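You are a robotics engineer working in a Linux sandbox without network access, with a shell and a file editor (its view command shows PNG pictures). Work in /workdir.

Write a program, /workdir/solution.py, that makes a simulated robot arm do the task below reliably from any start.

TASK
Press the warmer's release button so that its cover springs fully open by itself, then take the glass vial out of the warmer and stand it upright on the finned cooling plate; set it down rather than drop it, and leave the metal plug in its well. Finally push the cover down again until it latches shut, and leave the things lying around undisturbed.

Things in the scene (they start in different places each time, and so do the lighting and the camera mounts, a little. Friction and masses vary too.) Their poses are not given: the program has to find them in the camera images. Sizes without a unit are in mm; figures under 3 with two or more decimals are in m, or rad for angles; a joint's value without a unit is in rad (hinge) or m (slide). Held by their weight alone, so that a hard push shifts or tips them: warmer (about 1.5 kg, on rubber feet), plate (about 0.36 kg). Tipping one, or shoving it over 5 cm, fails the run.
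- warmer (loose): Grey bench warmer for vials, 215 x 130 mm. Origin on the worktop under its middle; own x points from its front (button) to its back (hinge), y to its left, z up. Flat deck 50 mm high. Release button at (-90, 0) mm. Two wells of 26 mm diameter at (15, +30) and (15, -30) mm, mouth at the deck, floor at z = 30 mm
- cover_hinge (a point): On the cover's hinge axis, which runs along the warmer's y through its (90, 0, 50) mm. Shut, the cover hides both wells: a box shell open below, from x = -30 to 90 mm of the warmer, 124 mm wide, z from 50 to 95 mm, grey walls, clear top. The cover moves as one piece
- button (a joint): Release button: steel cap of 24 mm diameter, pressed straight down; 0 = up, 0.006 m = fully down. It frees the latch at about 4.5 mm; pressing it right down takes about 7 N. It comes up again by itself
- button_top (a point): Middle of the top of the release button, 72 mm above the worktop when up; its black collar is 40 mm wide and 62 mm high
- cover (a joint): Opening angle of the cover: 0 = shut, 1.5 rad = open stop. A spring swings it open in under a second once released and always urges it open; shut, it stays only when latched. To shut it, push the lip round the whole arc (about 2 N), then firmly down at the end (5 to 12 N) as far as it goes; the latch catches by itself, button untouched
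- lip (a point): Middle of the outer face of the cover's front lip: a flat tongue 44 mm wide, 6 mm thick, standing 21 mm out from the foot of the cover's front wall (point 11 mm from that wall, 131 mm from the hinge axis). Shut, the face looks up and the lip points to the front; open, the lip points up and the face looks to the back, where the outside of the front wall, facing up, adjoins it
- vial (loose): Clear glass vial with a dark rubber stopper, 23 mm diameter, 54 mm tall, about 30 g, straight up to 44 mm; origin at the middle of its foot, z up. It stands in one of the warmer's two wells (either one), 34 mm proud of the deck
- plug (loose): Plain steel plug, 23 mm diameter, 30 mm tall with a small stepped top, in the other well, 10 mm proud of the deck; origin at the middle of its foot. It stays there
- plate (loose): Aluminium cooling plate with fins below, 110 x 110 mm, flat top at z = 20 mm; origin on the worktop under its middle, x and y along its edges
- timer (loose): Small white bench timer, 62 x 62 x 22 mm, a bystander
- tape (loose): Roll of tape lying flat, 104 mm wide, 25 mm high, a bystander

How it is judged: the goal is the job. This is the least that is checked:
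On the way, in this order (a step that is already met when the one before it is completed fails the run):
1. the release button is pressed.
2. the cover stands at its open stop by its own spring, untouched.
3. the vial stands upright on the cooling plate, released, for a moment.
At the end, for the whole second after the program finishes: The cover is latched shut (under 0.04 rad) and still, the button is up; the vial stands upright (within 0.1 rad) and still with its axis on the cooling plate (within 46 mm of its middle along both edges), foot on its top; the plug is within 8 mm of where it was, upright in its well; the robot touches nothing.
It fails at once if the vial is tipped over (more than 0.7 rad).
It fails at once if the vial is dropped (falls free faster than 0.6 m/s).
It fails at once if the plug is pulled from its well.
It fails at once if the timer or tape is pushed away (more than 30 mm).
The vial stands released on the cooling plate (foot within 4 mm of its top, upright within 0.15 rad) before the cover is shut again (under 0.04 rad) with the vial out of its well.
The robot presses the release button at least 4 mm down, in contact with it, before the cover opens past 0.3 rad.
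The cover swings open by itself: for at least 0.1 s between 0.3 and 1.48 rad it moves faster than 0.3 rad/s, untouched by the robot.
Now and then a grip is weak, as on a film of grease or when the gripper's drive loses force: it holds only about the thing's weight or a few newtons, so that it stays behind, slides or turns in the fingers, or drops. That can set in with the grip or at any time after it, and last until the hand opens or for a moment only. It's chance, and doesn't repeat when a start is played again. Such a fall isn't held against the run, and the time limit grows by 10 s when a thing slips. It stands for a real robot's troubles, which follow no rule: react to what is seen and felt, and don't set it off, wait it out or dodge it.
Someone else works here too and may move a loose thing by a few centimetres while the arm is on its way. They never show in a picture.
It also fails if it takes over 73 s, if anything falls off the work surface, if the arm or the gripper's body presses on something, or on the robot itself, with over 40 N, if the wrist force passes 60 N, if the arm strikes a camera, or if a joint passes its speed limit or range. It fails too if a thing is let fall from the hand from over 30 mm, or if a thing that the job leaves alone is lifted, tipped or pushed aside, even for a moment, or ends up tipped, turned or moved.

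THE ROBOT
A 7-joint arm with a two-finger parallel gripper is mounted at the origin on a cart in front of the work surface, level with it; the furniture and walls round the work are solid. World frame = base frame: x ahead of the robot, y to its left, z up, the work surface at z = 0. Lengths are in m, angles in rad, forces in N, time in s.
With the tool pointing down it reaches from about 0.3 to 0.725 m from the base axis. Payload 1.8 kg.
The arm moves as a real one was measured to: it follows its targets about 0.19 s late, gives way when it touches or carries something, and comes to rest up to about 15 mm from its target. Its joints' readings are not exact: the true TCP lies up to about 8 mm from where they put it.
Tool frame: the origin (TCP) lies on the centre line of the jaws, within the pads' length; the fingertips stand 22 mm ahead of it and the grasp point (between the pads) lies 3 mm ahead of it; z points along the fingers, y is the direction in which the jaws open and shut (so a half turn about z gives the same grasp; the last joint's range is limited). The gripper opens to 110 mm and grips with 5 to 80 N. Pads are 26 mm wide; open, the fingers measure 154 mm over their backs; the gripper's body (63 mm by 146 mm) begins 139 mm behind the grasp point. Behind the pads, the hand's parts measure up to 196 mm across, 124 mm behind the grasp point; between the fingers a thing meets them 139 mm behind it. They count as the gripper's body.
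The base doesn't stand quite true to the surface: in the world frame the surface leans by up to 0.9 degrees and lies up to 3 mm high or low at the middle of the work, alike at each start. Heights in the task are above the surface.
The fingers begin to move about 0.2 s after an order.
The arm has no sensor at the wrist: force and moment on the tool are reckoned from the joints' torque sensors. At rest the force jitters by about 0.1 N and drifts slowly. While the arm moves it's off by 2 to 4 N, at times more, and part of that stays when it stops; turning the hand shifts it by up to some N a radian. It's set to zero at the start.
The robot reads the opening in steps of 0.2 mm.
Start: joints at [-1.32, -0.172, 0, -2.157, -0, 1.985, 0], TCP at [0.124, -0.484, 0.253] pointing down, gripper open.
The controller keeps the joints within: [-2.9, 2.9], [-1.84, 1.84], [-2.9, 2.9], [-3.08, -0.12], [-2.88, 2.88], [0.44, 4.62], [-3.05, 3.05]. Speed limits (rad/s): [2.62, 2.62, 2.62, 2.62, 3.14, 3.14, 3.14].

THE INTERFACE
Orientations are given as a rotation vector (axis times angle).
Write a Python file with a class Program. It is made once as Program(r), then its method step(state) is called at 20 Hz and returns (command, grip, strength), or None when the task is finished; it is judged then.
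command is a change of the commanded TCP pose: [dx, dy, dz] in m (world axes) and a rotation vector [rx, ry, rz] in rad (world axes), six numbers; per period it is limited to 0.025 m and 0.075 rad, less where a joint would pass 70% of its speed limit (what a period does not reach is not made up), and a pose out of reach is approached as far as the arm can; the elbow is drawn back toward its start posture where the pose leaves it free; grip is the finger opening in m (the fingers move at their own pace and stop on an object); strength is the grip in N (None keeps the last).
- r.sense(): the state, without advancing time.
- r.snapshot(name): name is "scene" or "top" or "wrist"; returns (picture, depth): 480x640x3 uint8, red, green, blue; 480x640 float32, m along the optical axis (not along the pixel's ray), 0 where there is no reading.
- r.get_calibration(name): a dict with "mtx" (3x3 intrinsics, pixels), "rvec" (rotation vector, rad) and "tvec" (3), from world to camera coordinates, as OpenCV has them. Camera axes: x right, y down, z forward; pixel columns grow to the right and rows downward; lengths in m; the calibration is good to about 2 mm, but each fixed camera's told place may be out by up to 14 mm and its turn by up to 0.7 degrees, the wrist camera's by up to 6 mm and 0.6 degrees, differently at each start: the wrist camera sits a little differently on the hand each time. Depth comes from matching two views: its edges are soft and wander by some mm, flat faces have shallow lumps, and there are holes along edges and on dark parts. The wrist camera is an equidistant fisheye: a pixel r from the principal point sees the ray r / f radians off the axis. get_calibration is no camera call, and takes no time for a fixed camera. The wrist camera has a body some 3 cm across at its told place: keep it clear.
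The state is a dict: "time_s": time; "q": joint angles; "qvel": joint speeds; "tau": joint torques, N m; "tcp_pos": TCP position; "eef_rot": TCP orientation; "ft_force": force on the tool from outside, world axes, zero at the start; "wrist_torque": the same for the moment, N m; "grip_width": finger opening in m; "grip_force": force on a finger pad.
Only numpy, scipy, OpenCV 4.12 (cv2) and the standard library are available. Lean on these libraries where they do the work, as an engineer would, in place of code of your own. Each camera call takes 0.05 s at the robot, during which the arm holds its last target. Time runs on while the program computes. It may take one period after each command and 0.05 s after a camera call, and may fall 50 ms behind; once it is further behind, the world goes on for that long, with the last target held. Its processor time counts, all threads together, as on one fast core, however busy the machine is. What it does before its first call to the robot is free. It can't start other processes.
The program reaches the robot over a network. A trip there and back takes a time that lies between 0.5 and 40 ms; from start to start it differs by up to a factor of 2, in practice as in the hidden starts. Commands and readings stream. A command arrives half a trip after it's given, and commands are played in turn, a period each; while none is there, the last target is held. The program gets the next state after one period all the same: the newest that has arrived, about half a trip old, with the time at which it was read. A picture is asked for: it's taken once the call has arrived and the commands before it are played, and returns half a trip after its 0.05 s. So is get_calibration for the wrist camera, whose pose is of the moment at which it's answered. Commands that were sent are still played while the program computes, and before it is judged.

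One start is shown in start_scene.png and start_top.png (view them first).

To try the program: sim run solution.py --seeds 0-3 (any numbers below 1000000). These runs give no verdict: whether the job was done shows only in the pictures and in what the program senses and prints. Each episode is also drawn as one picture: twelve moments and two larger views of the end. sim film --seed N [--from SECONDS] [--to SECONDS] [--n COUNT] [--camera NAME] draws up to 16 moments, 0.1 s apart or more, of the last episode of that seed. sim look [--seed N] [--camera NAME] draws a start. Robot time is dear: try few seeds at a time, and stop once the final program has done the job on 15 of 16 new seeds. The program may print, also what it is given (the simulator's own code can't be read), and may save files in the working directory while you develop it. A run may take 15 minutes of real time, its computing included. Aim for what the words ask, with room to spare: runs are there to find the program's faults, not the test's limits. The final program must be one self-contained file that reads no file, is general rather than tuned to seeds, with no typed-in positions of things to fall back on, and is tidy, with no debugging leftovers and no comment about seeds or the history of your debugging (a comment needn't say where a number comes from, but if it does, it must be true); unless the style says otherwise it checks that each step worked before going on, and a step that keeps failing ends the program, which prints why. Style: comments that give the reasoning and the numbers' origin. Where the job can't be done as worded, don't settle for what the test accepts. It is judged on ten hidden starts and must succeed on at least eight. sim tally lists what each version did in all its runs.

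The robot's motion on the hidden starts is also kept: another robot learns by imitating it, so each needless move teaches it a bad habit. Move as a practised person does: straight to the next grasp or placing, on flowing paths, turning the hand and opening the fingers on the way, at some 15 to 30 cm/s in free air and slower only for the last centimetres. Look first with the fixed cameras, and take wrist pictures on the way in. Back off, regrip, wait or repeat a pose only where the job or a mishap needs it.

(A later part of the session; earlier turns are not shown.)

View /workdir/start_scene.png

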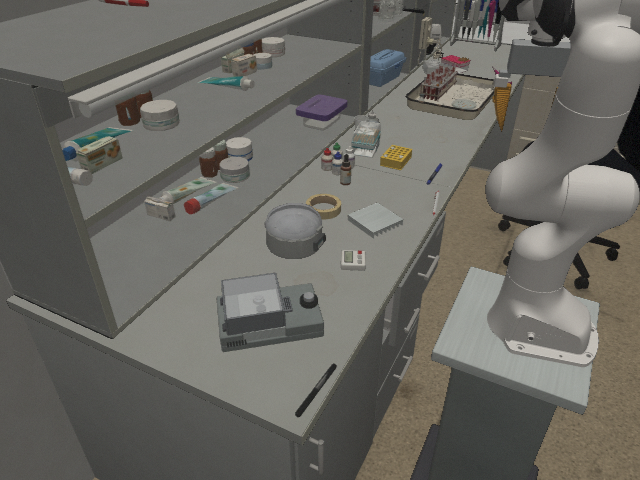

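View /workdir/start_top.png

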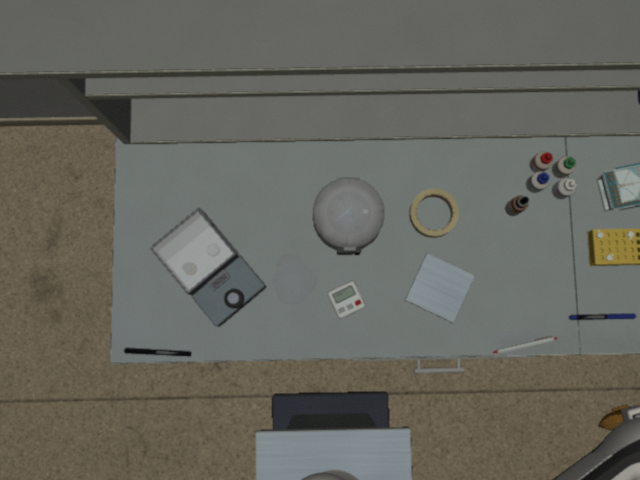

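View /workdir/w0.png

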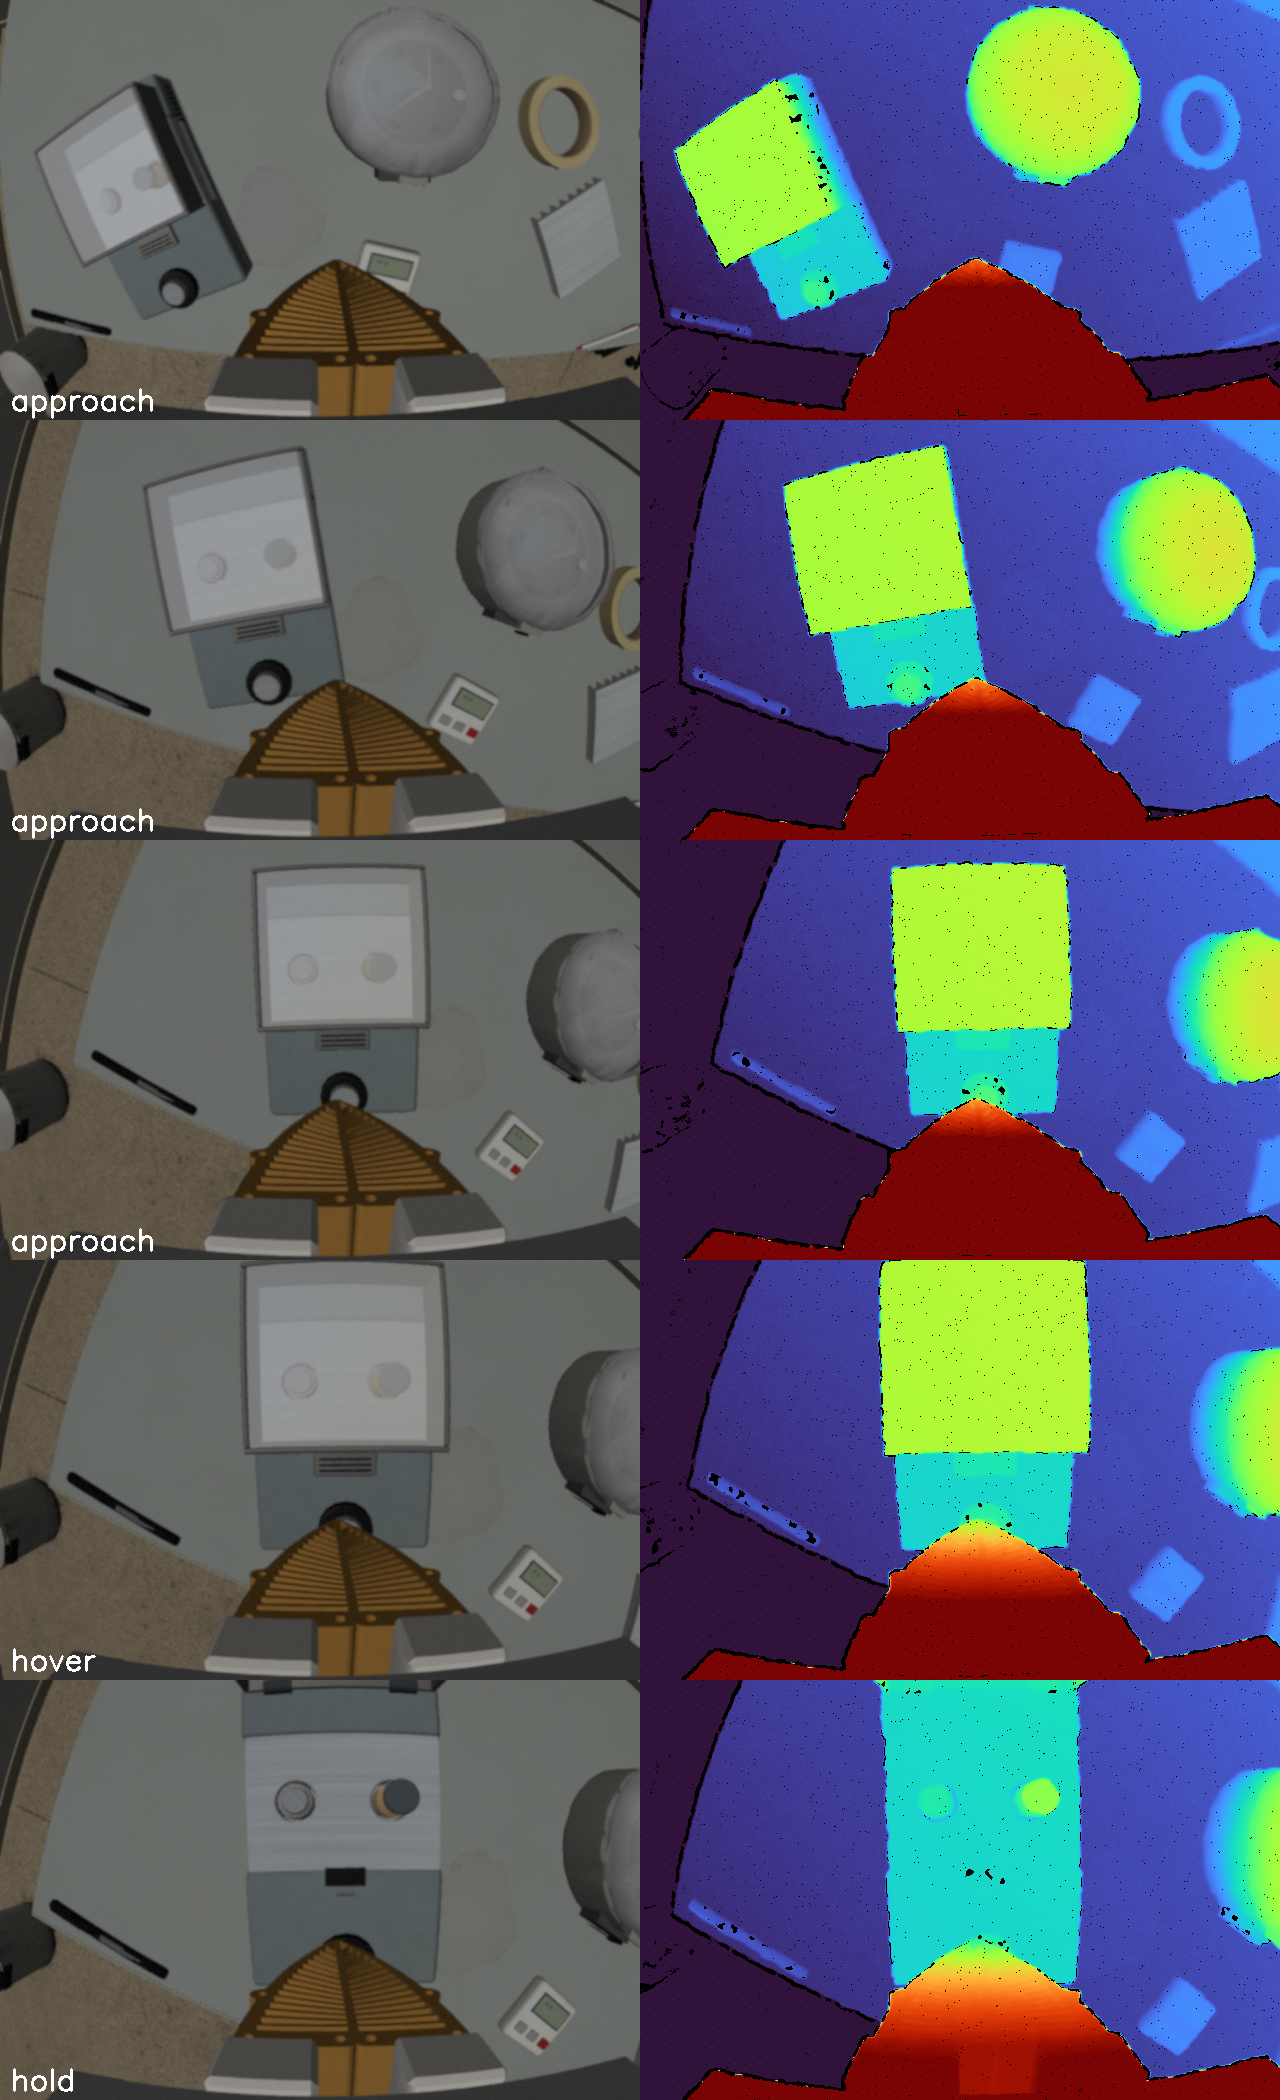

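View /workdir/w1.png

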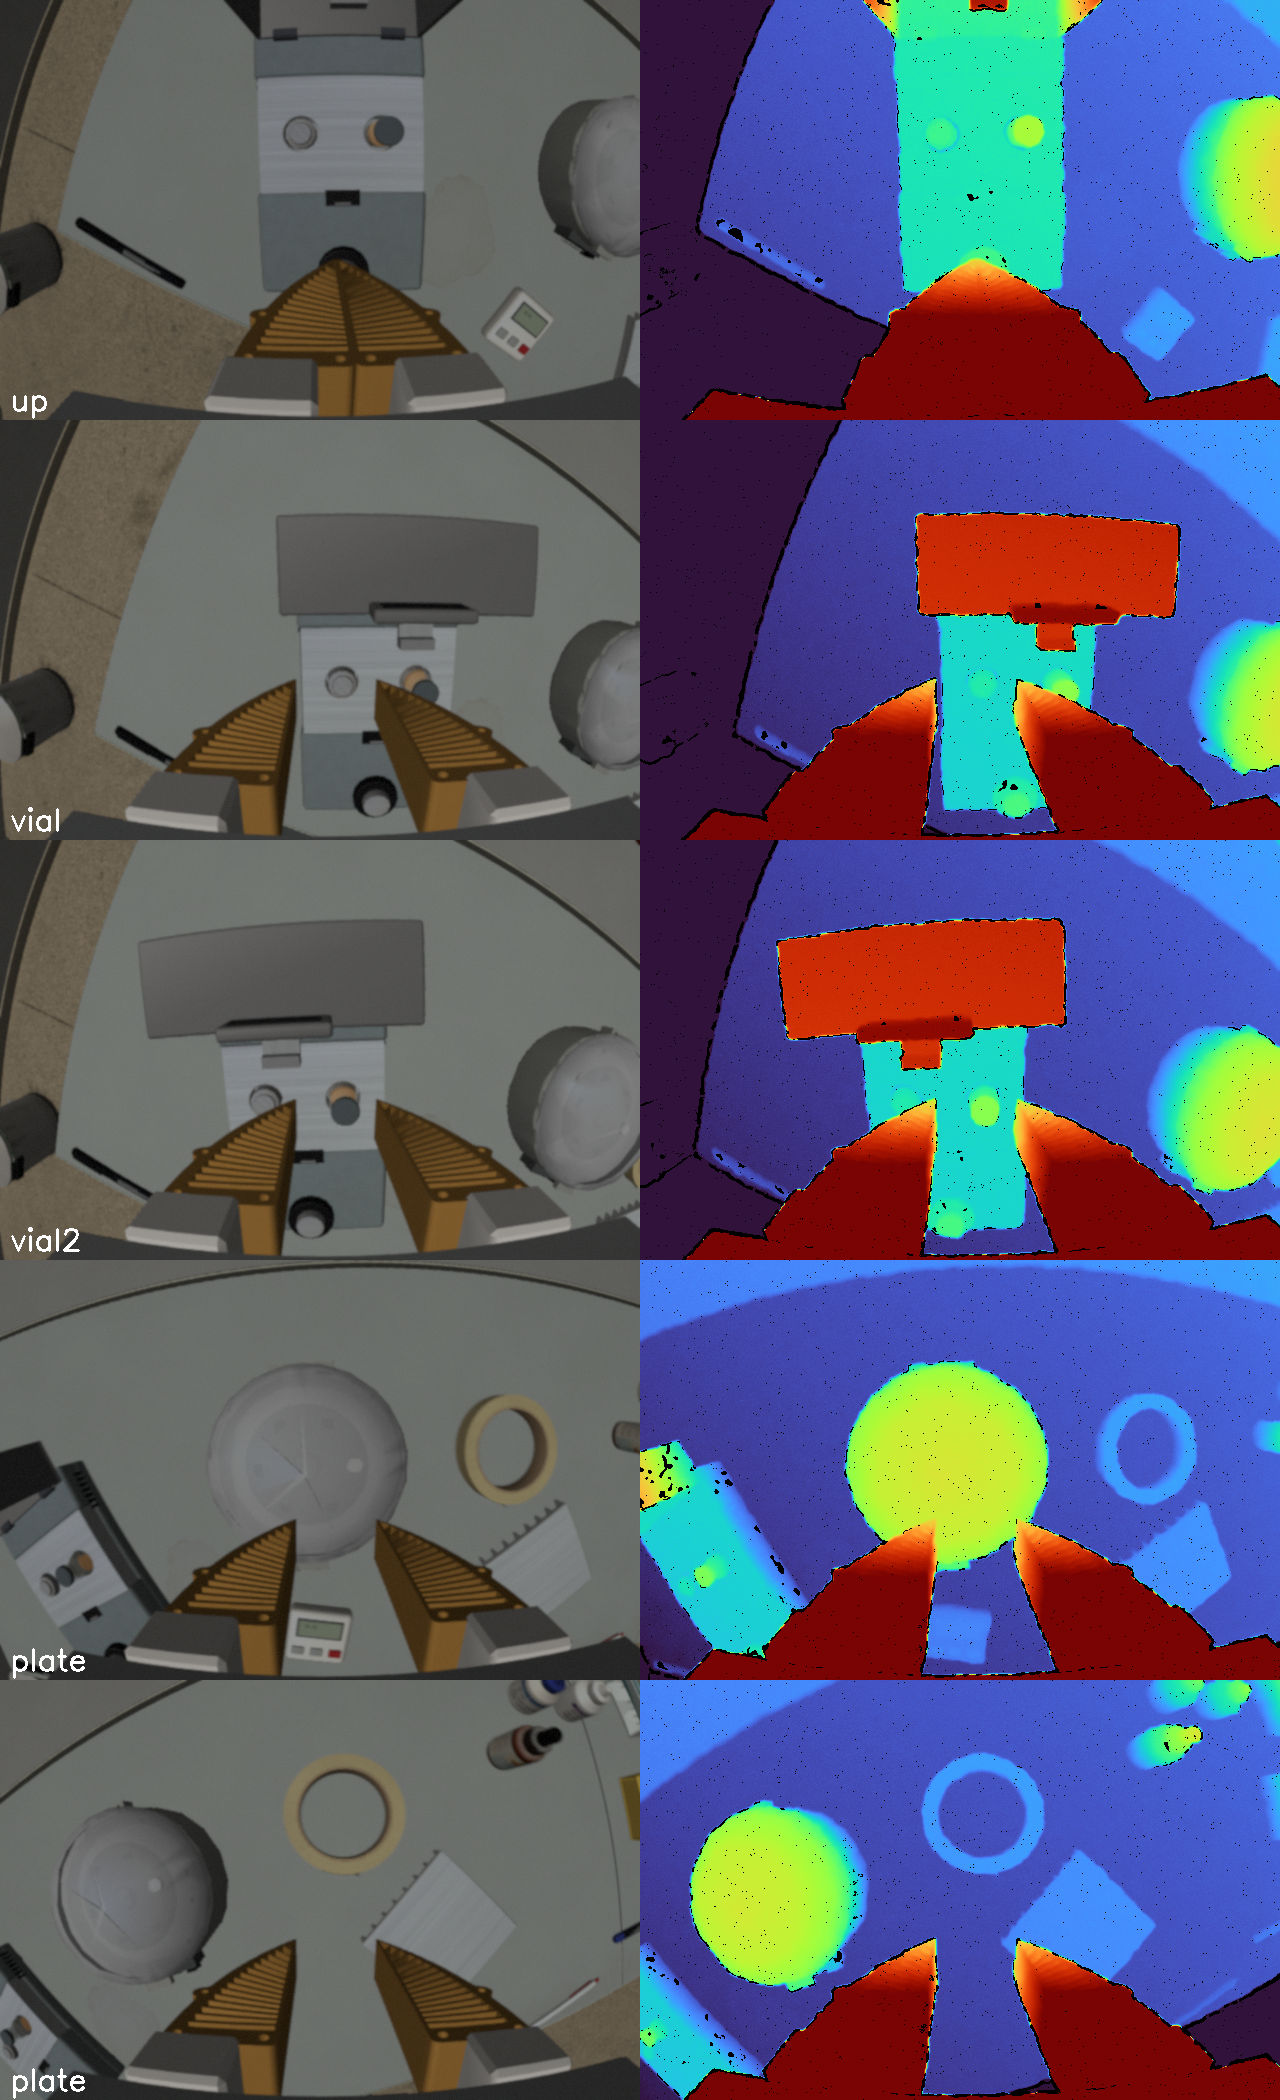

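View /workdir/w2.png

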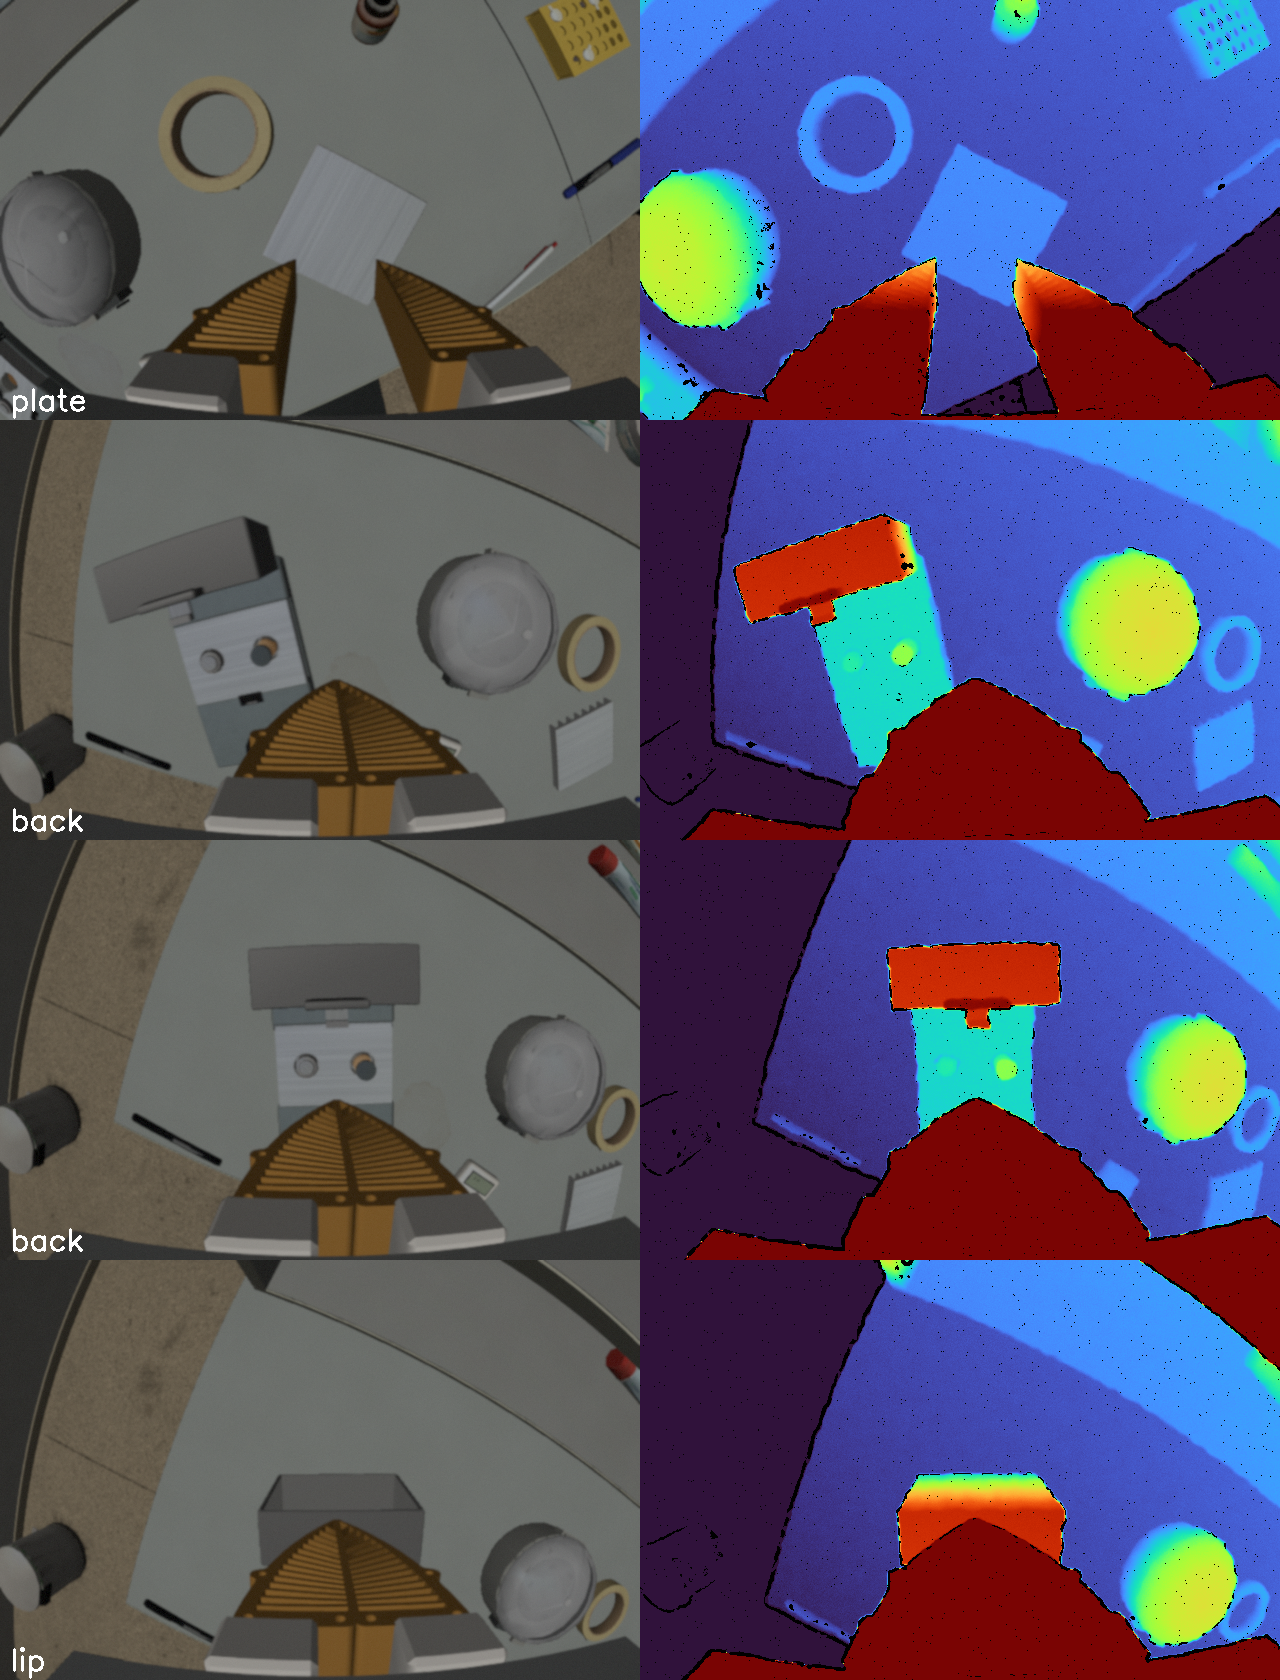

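```bash
cd /workdir; cat > per.py <<'E'
import cv2, numpy as np
from scipy.optimize import least_squares
from scipy.ndimage import map_coordinates
from scipy.spatial.transform import Rotation
TIP=.022;PAD=.013
class Camera:
    def __init__(self, calib, fisheye):
        self.f=calib['mtx'][0,0]; self.c=calib['mtx'][:2,2]; self.fisheye=fisheye
        self.R=Rotation.from_rotvec(calib['rvec']).as_matrix().T
        self.p=-self.R@calib['tvec']
        v,u=np.mgrid[:480,:640]; xy=(np.dstack([u,v])-self.c)/self.f
        if fisheye:
            a=np.linalg.norm(xy,axis=2,keepdims=True)+1e-9; xy*=np.tan(a)/a
        self.rays=np.dstack([xy,np.ones((480,640))]).astype('f4')
    def project(self,P,R,p):
        q=(P-p)@R
        r=np.hypot(q[...,0],q[...,1])+1e-9
        k=np.arctan2(r,q[...,2])/r if self.fisheye else 1/q[...,2]
        return q[...,:2]*(self.f*k)[...,None]+self.c
def mount(cam,im,st):
    Rt=Rotation.from_rotvec(st['eef_rot']).as_matrix()
    R0=Rt.T@cam.R;p0=Rt.T@(cam.p-st['tcp_pos'])
    pts=[];out=[]
    for s in (-1,1):
        y=s*st['grip_width']/2
        for x in np.linspace(-.008,.008,15): pts.append((x,y,TIP));out.append((0,0,1))
        for z in np.linspace(-.05,.012,25): pts.append((-PAD,y,z));out.append((-1,0,0))
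    pts=np.array(pts);out=np.array(out,float);along=np.cross(out,[0,1,0])
    pose=lambda x:(Rotation.from_rotvec(x[3:]).as_matrix()@R0,p0+x[:3])
    blue=cv2.GaussianBlur(im[...,2].astype('f4'),(0,0),.8)
    x=np.zeros(6)
    for reach in (14,6,3):
        uv=cam.project(pts,*pose(x));t=cam.project(pts+1e-3*along,*pose(x))-uv
        n=t[:,::-1]*[1,-1];n/=np.linalg.norm(n,axis=1,keepdims=True)
        n*=np.sign(((cam.project(pts+1e-3*out,*pose(x))-uv)*n).sum(1))[:,None]
        d=np.arange(-reach,reach+.01,.25)
        at=lambda o:map_coordinates(blue,(uv[:,None]+(d+o)[None,:,None]*n[:,None]).T[::-1],order=1).T
        g=at(1)-at(-1)
        g=g/(at(-3)+10)**(reach>3)
        e=uv+d[g.argmax(1)][:,None]*n
        f=lambda x:np.r_[((cam.project(pts,*pose(x))-e)*n).sum(1),x[:3]/.006,x[3:]/.004]
        r=least_squares(f,x,loss='soft_l1',f_scale=.5,x_scale=.003);x=r.x
    return pose(x),x,np.median(abs(r.fun[:-6])),uv
if __name__=='__main__':
    import pickle,glob
    np.set_printoptions(precision=2,suppress=True)
    L=[]
    for f in sorted(glob.glob('d/cap*')):
        o=pickle.load(open(f,'rb'));L.append(o['wrist']+(o['state'],))
    for f in sorted(glob.glob('d/ex*')):
        p=pickle.load(open(f,'rb'))[1][0];L.append(p[2:6])
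    T=[]
    for im,d,c,st in L:
        cam=Camera(c,True);(R,p),x,res,uv=mount(cam,im,st)
        P=cam.rays*d[...,None]
        rr=[]
        for s in(-1,1):
          for z in (.005,-.03):
            G=np.array([(a,s*st['grip_width']/2,z+b) for a in np.linspace(-.005,.005,9) for b in np.linspace(-.01,.005,9)])
            u=cam.project(G,R,p).round().astype(int);rr.append(1000*np.median(d[u[:,1],u[:,0]]-((G-p)@R)[:,2]))
        print(x*1000,round(res,2),np.array(rr))
        a=cv2.resize(im[240:380,180:480,::-1],None,fx=3,fy=3)
        for u in uv:cv2.circle(a,tuple(((u-[180,240])*3+1).round().astype(int)),1,(0,255,0),-1)
        T.append(a)
    cv2.imwrite('m.png',np.vstack([np.hstack(T[i:i+2]) for i in (0,2,4,6)]))
    from scipy.signal import lsim
    log=pickle.load(open('d/ex_1114.pkl','rb'))[0]
    t=np.array([l[3]['time_s'] for l in log]);ref=np.array([l[1] for l in log]);pos=np.array([l[3]['tcp_pos'] for l in log])
    m=np.array([l[0] not in('press','hold','up') for l in log])
    tt=np.arange(0,t[-1],.005);u=np.array([ref[np.searchsorted(t,tt,'right')-1,k] for k in range(3)]).T
    from scipy.signal import lfilter
    def mod(x):
        a=np.exp(-.005/x[1]);y=lfilter([1-a],[1,-a],u-u[0],axis=0)+u[0]
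        return np.array([np.interp(t-x[0],tt,y[:,k]) for k in range(3)]).T
    r=least_squares(lambda x:np.diff((mod(x)-pos),axis=0)[m[1:]].ravel(),[.1,.1]);print(r.x*1000,(mod(r.x)-pos)[m].std(0)*1000)
    print(((pos-mod(r.x))*1000)[::8][:40])
E
python3 per.py
```

View /workdir/m.png

```text
[ 1.62  2.34  2.47 -5.16 -0.93  0.82] 0.18 [-0.85 -1.35 -1.51 -0.89]
[ 3.23 -1.1   0.67  4.11 -0.28 -2.24] 0.13 [-2.31  0.36  1.33  0.43]
[-1.28 -1.3   3.87 -3.16 -0.07  0.51] 0.14 [-1.74 -0.96 -2.67 -1.44]
[ 2.17 -3.26  3.   -7.12  0.38  4.1 ] 0.15 [-1.59 -1.19 -3.24 -1.04]
[-5.44 -1.88 -0.61  2.07 -0.29 -1.55] 0.16 [-0.85 -1.38  0.85  1.21]
[-2.53 -1.36 -3.23 -3.48 -0.2   2.56] 0.16 [-1.61 -0.9  -2.82 -1.16]
[ 1.59  2.48  2.62 -4.61 -0.92  1.12] 0.18 [-0.71 -1.22  0.24 -1.23]
[ 3.24 -1.04  0.67  4.36 -0.18 -2.12] 0.14 [-2.45  0.41  1.04 -0.13]
[153.26  99.32] [5.26 5.19 2.67]
[[-0.01 -0.    0.  ]
 [-0.42 -0.15  0.09]
 [ 0.49 -0.76  1.49]
 [ 2.16  1.34  1.33]
 [ 4.78  1.7  -0.13]
 [ 9.76  3.74 -2.67]
 [11.32  7.94 -3.84]
 [ 8.43 11.19 -3.61]
 [ 4.45 10.72 -3.45]
 [ 2.85  2.8  -2.83]
 [ 2.2   2.01 -2.94]
 [ 1.46  2.65 -2.53]
 [ 1.12  2.64 -1.5 ]
 [-0.2   4.76 -0.7 ]
 [-0.51  3.25  2.54]
 [-2.86  1.69 -0.55]
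 [-2.42  2.18  0.17]
 [-1.78  2.26  2.24]
 [-1.64  2.17  2.11]
 [-1.51  2.14  1.98]
 [-1.33  2.17  5.48]
 [-1.29  2.22  9.31]
 [-1.16  2.31 15.27]
 [-1.13  2.35 21.84]
 [-1.14  2.34 22.39]
 [-1.13  2.36 21.75]
 [ 0.74  3.15 -5.91]
 [ 3.37  4.25 -3.33]
 [-4.83  0.44  3.96]
 [-2.18  2.16 -0.41]
 [-0.88  2.19 -3.45]
 [-1.21  2.86 -3.14]
 [-1.05  2.9  -2.2 ]
 [-2.45  0.78 -0.95]
 [-4.89  1.18 -1.31]
 [-5.11  1.65 -1.23]
 [-6.1   1.91 -0.96]
 [-5.96  2.53 -0.81]
 [-5.89  3.27 -0.94]
 [-5.65  3.59 -1.  ]]
```

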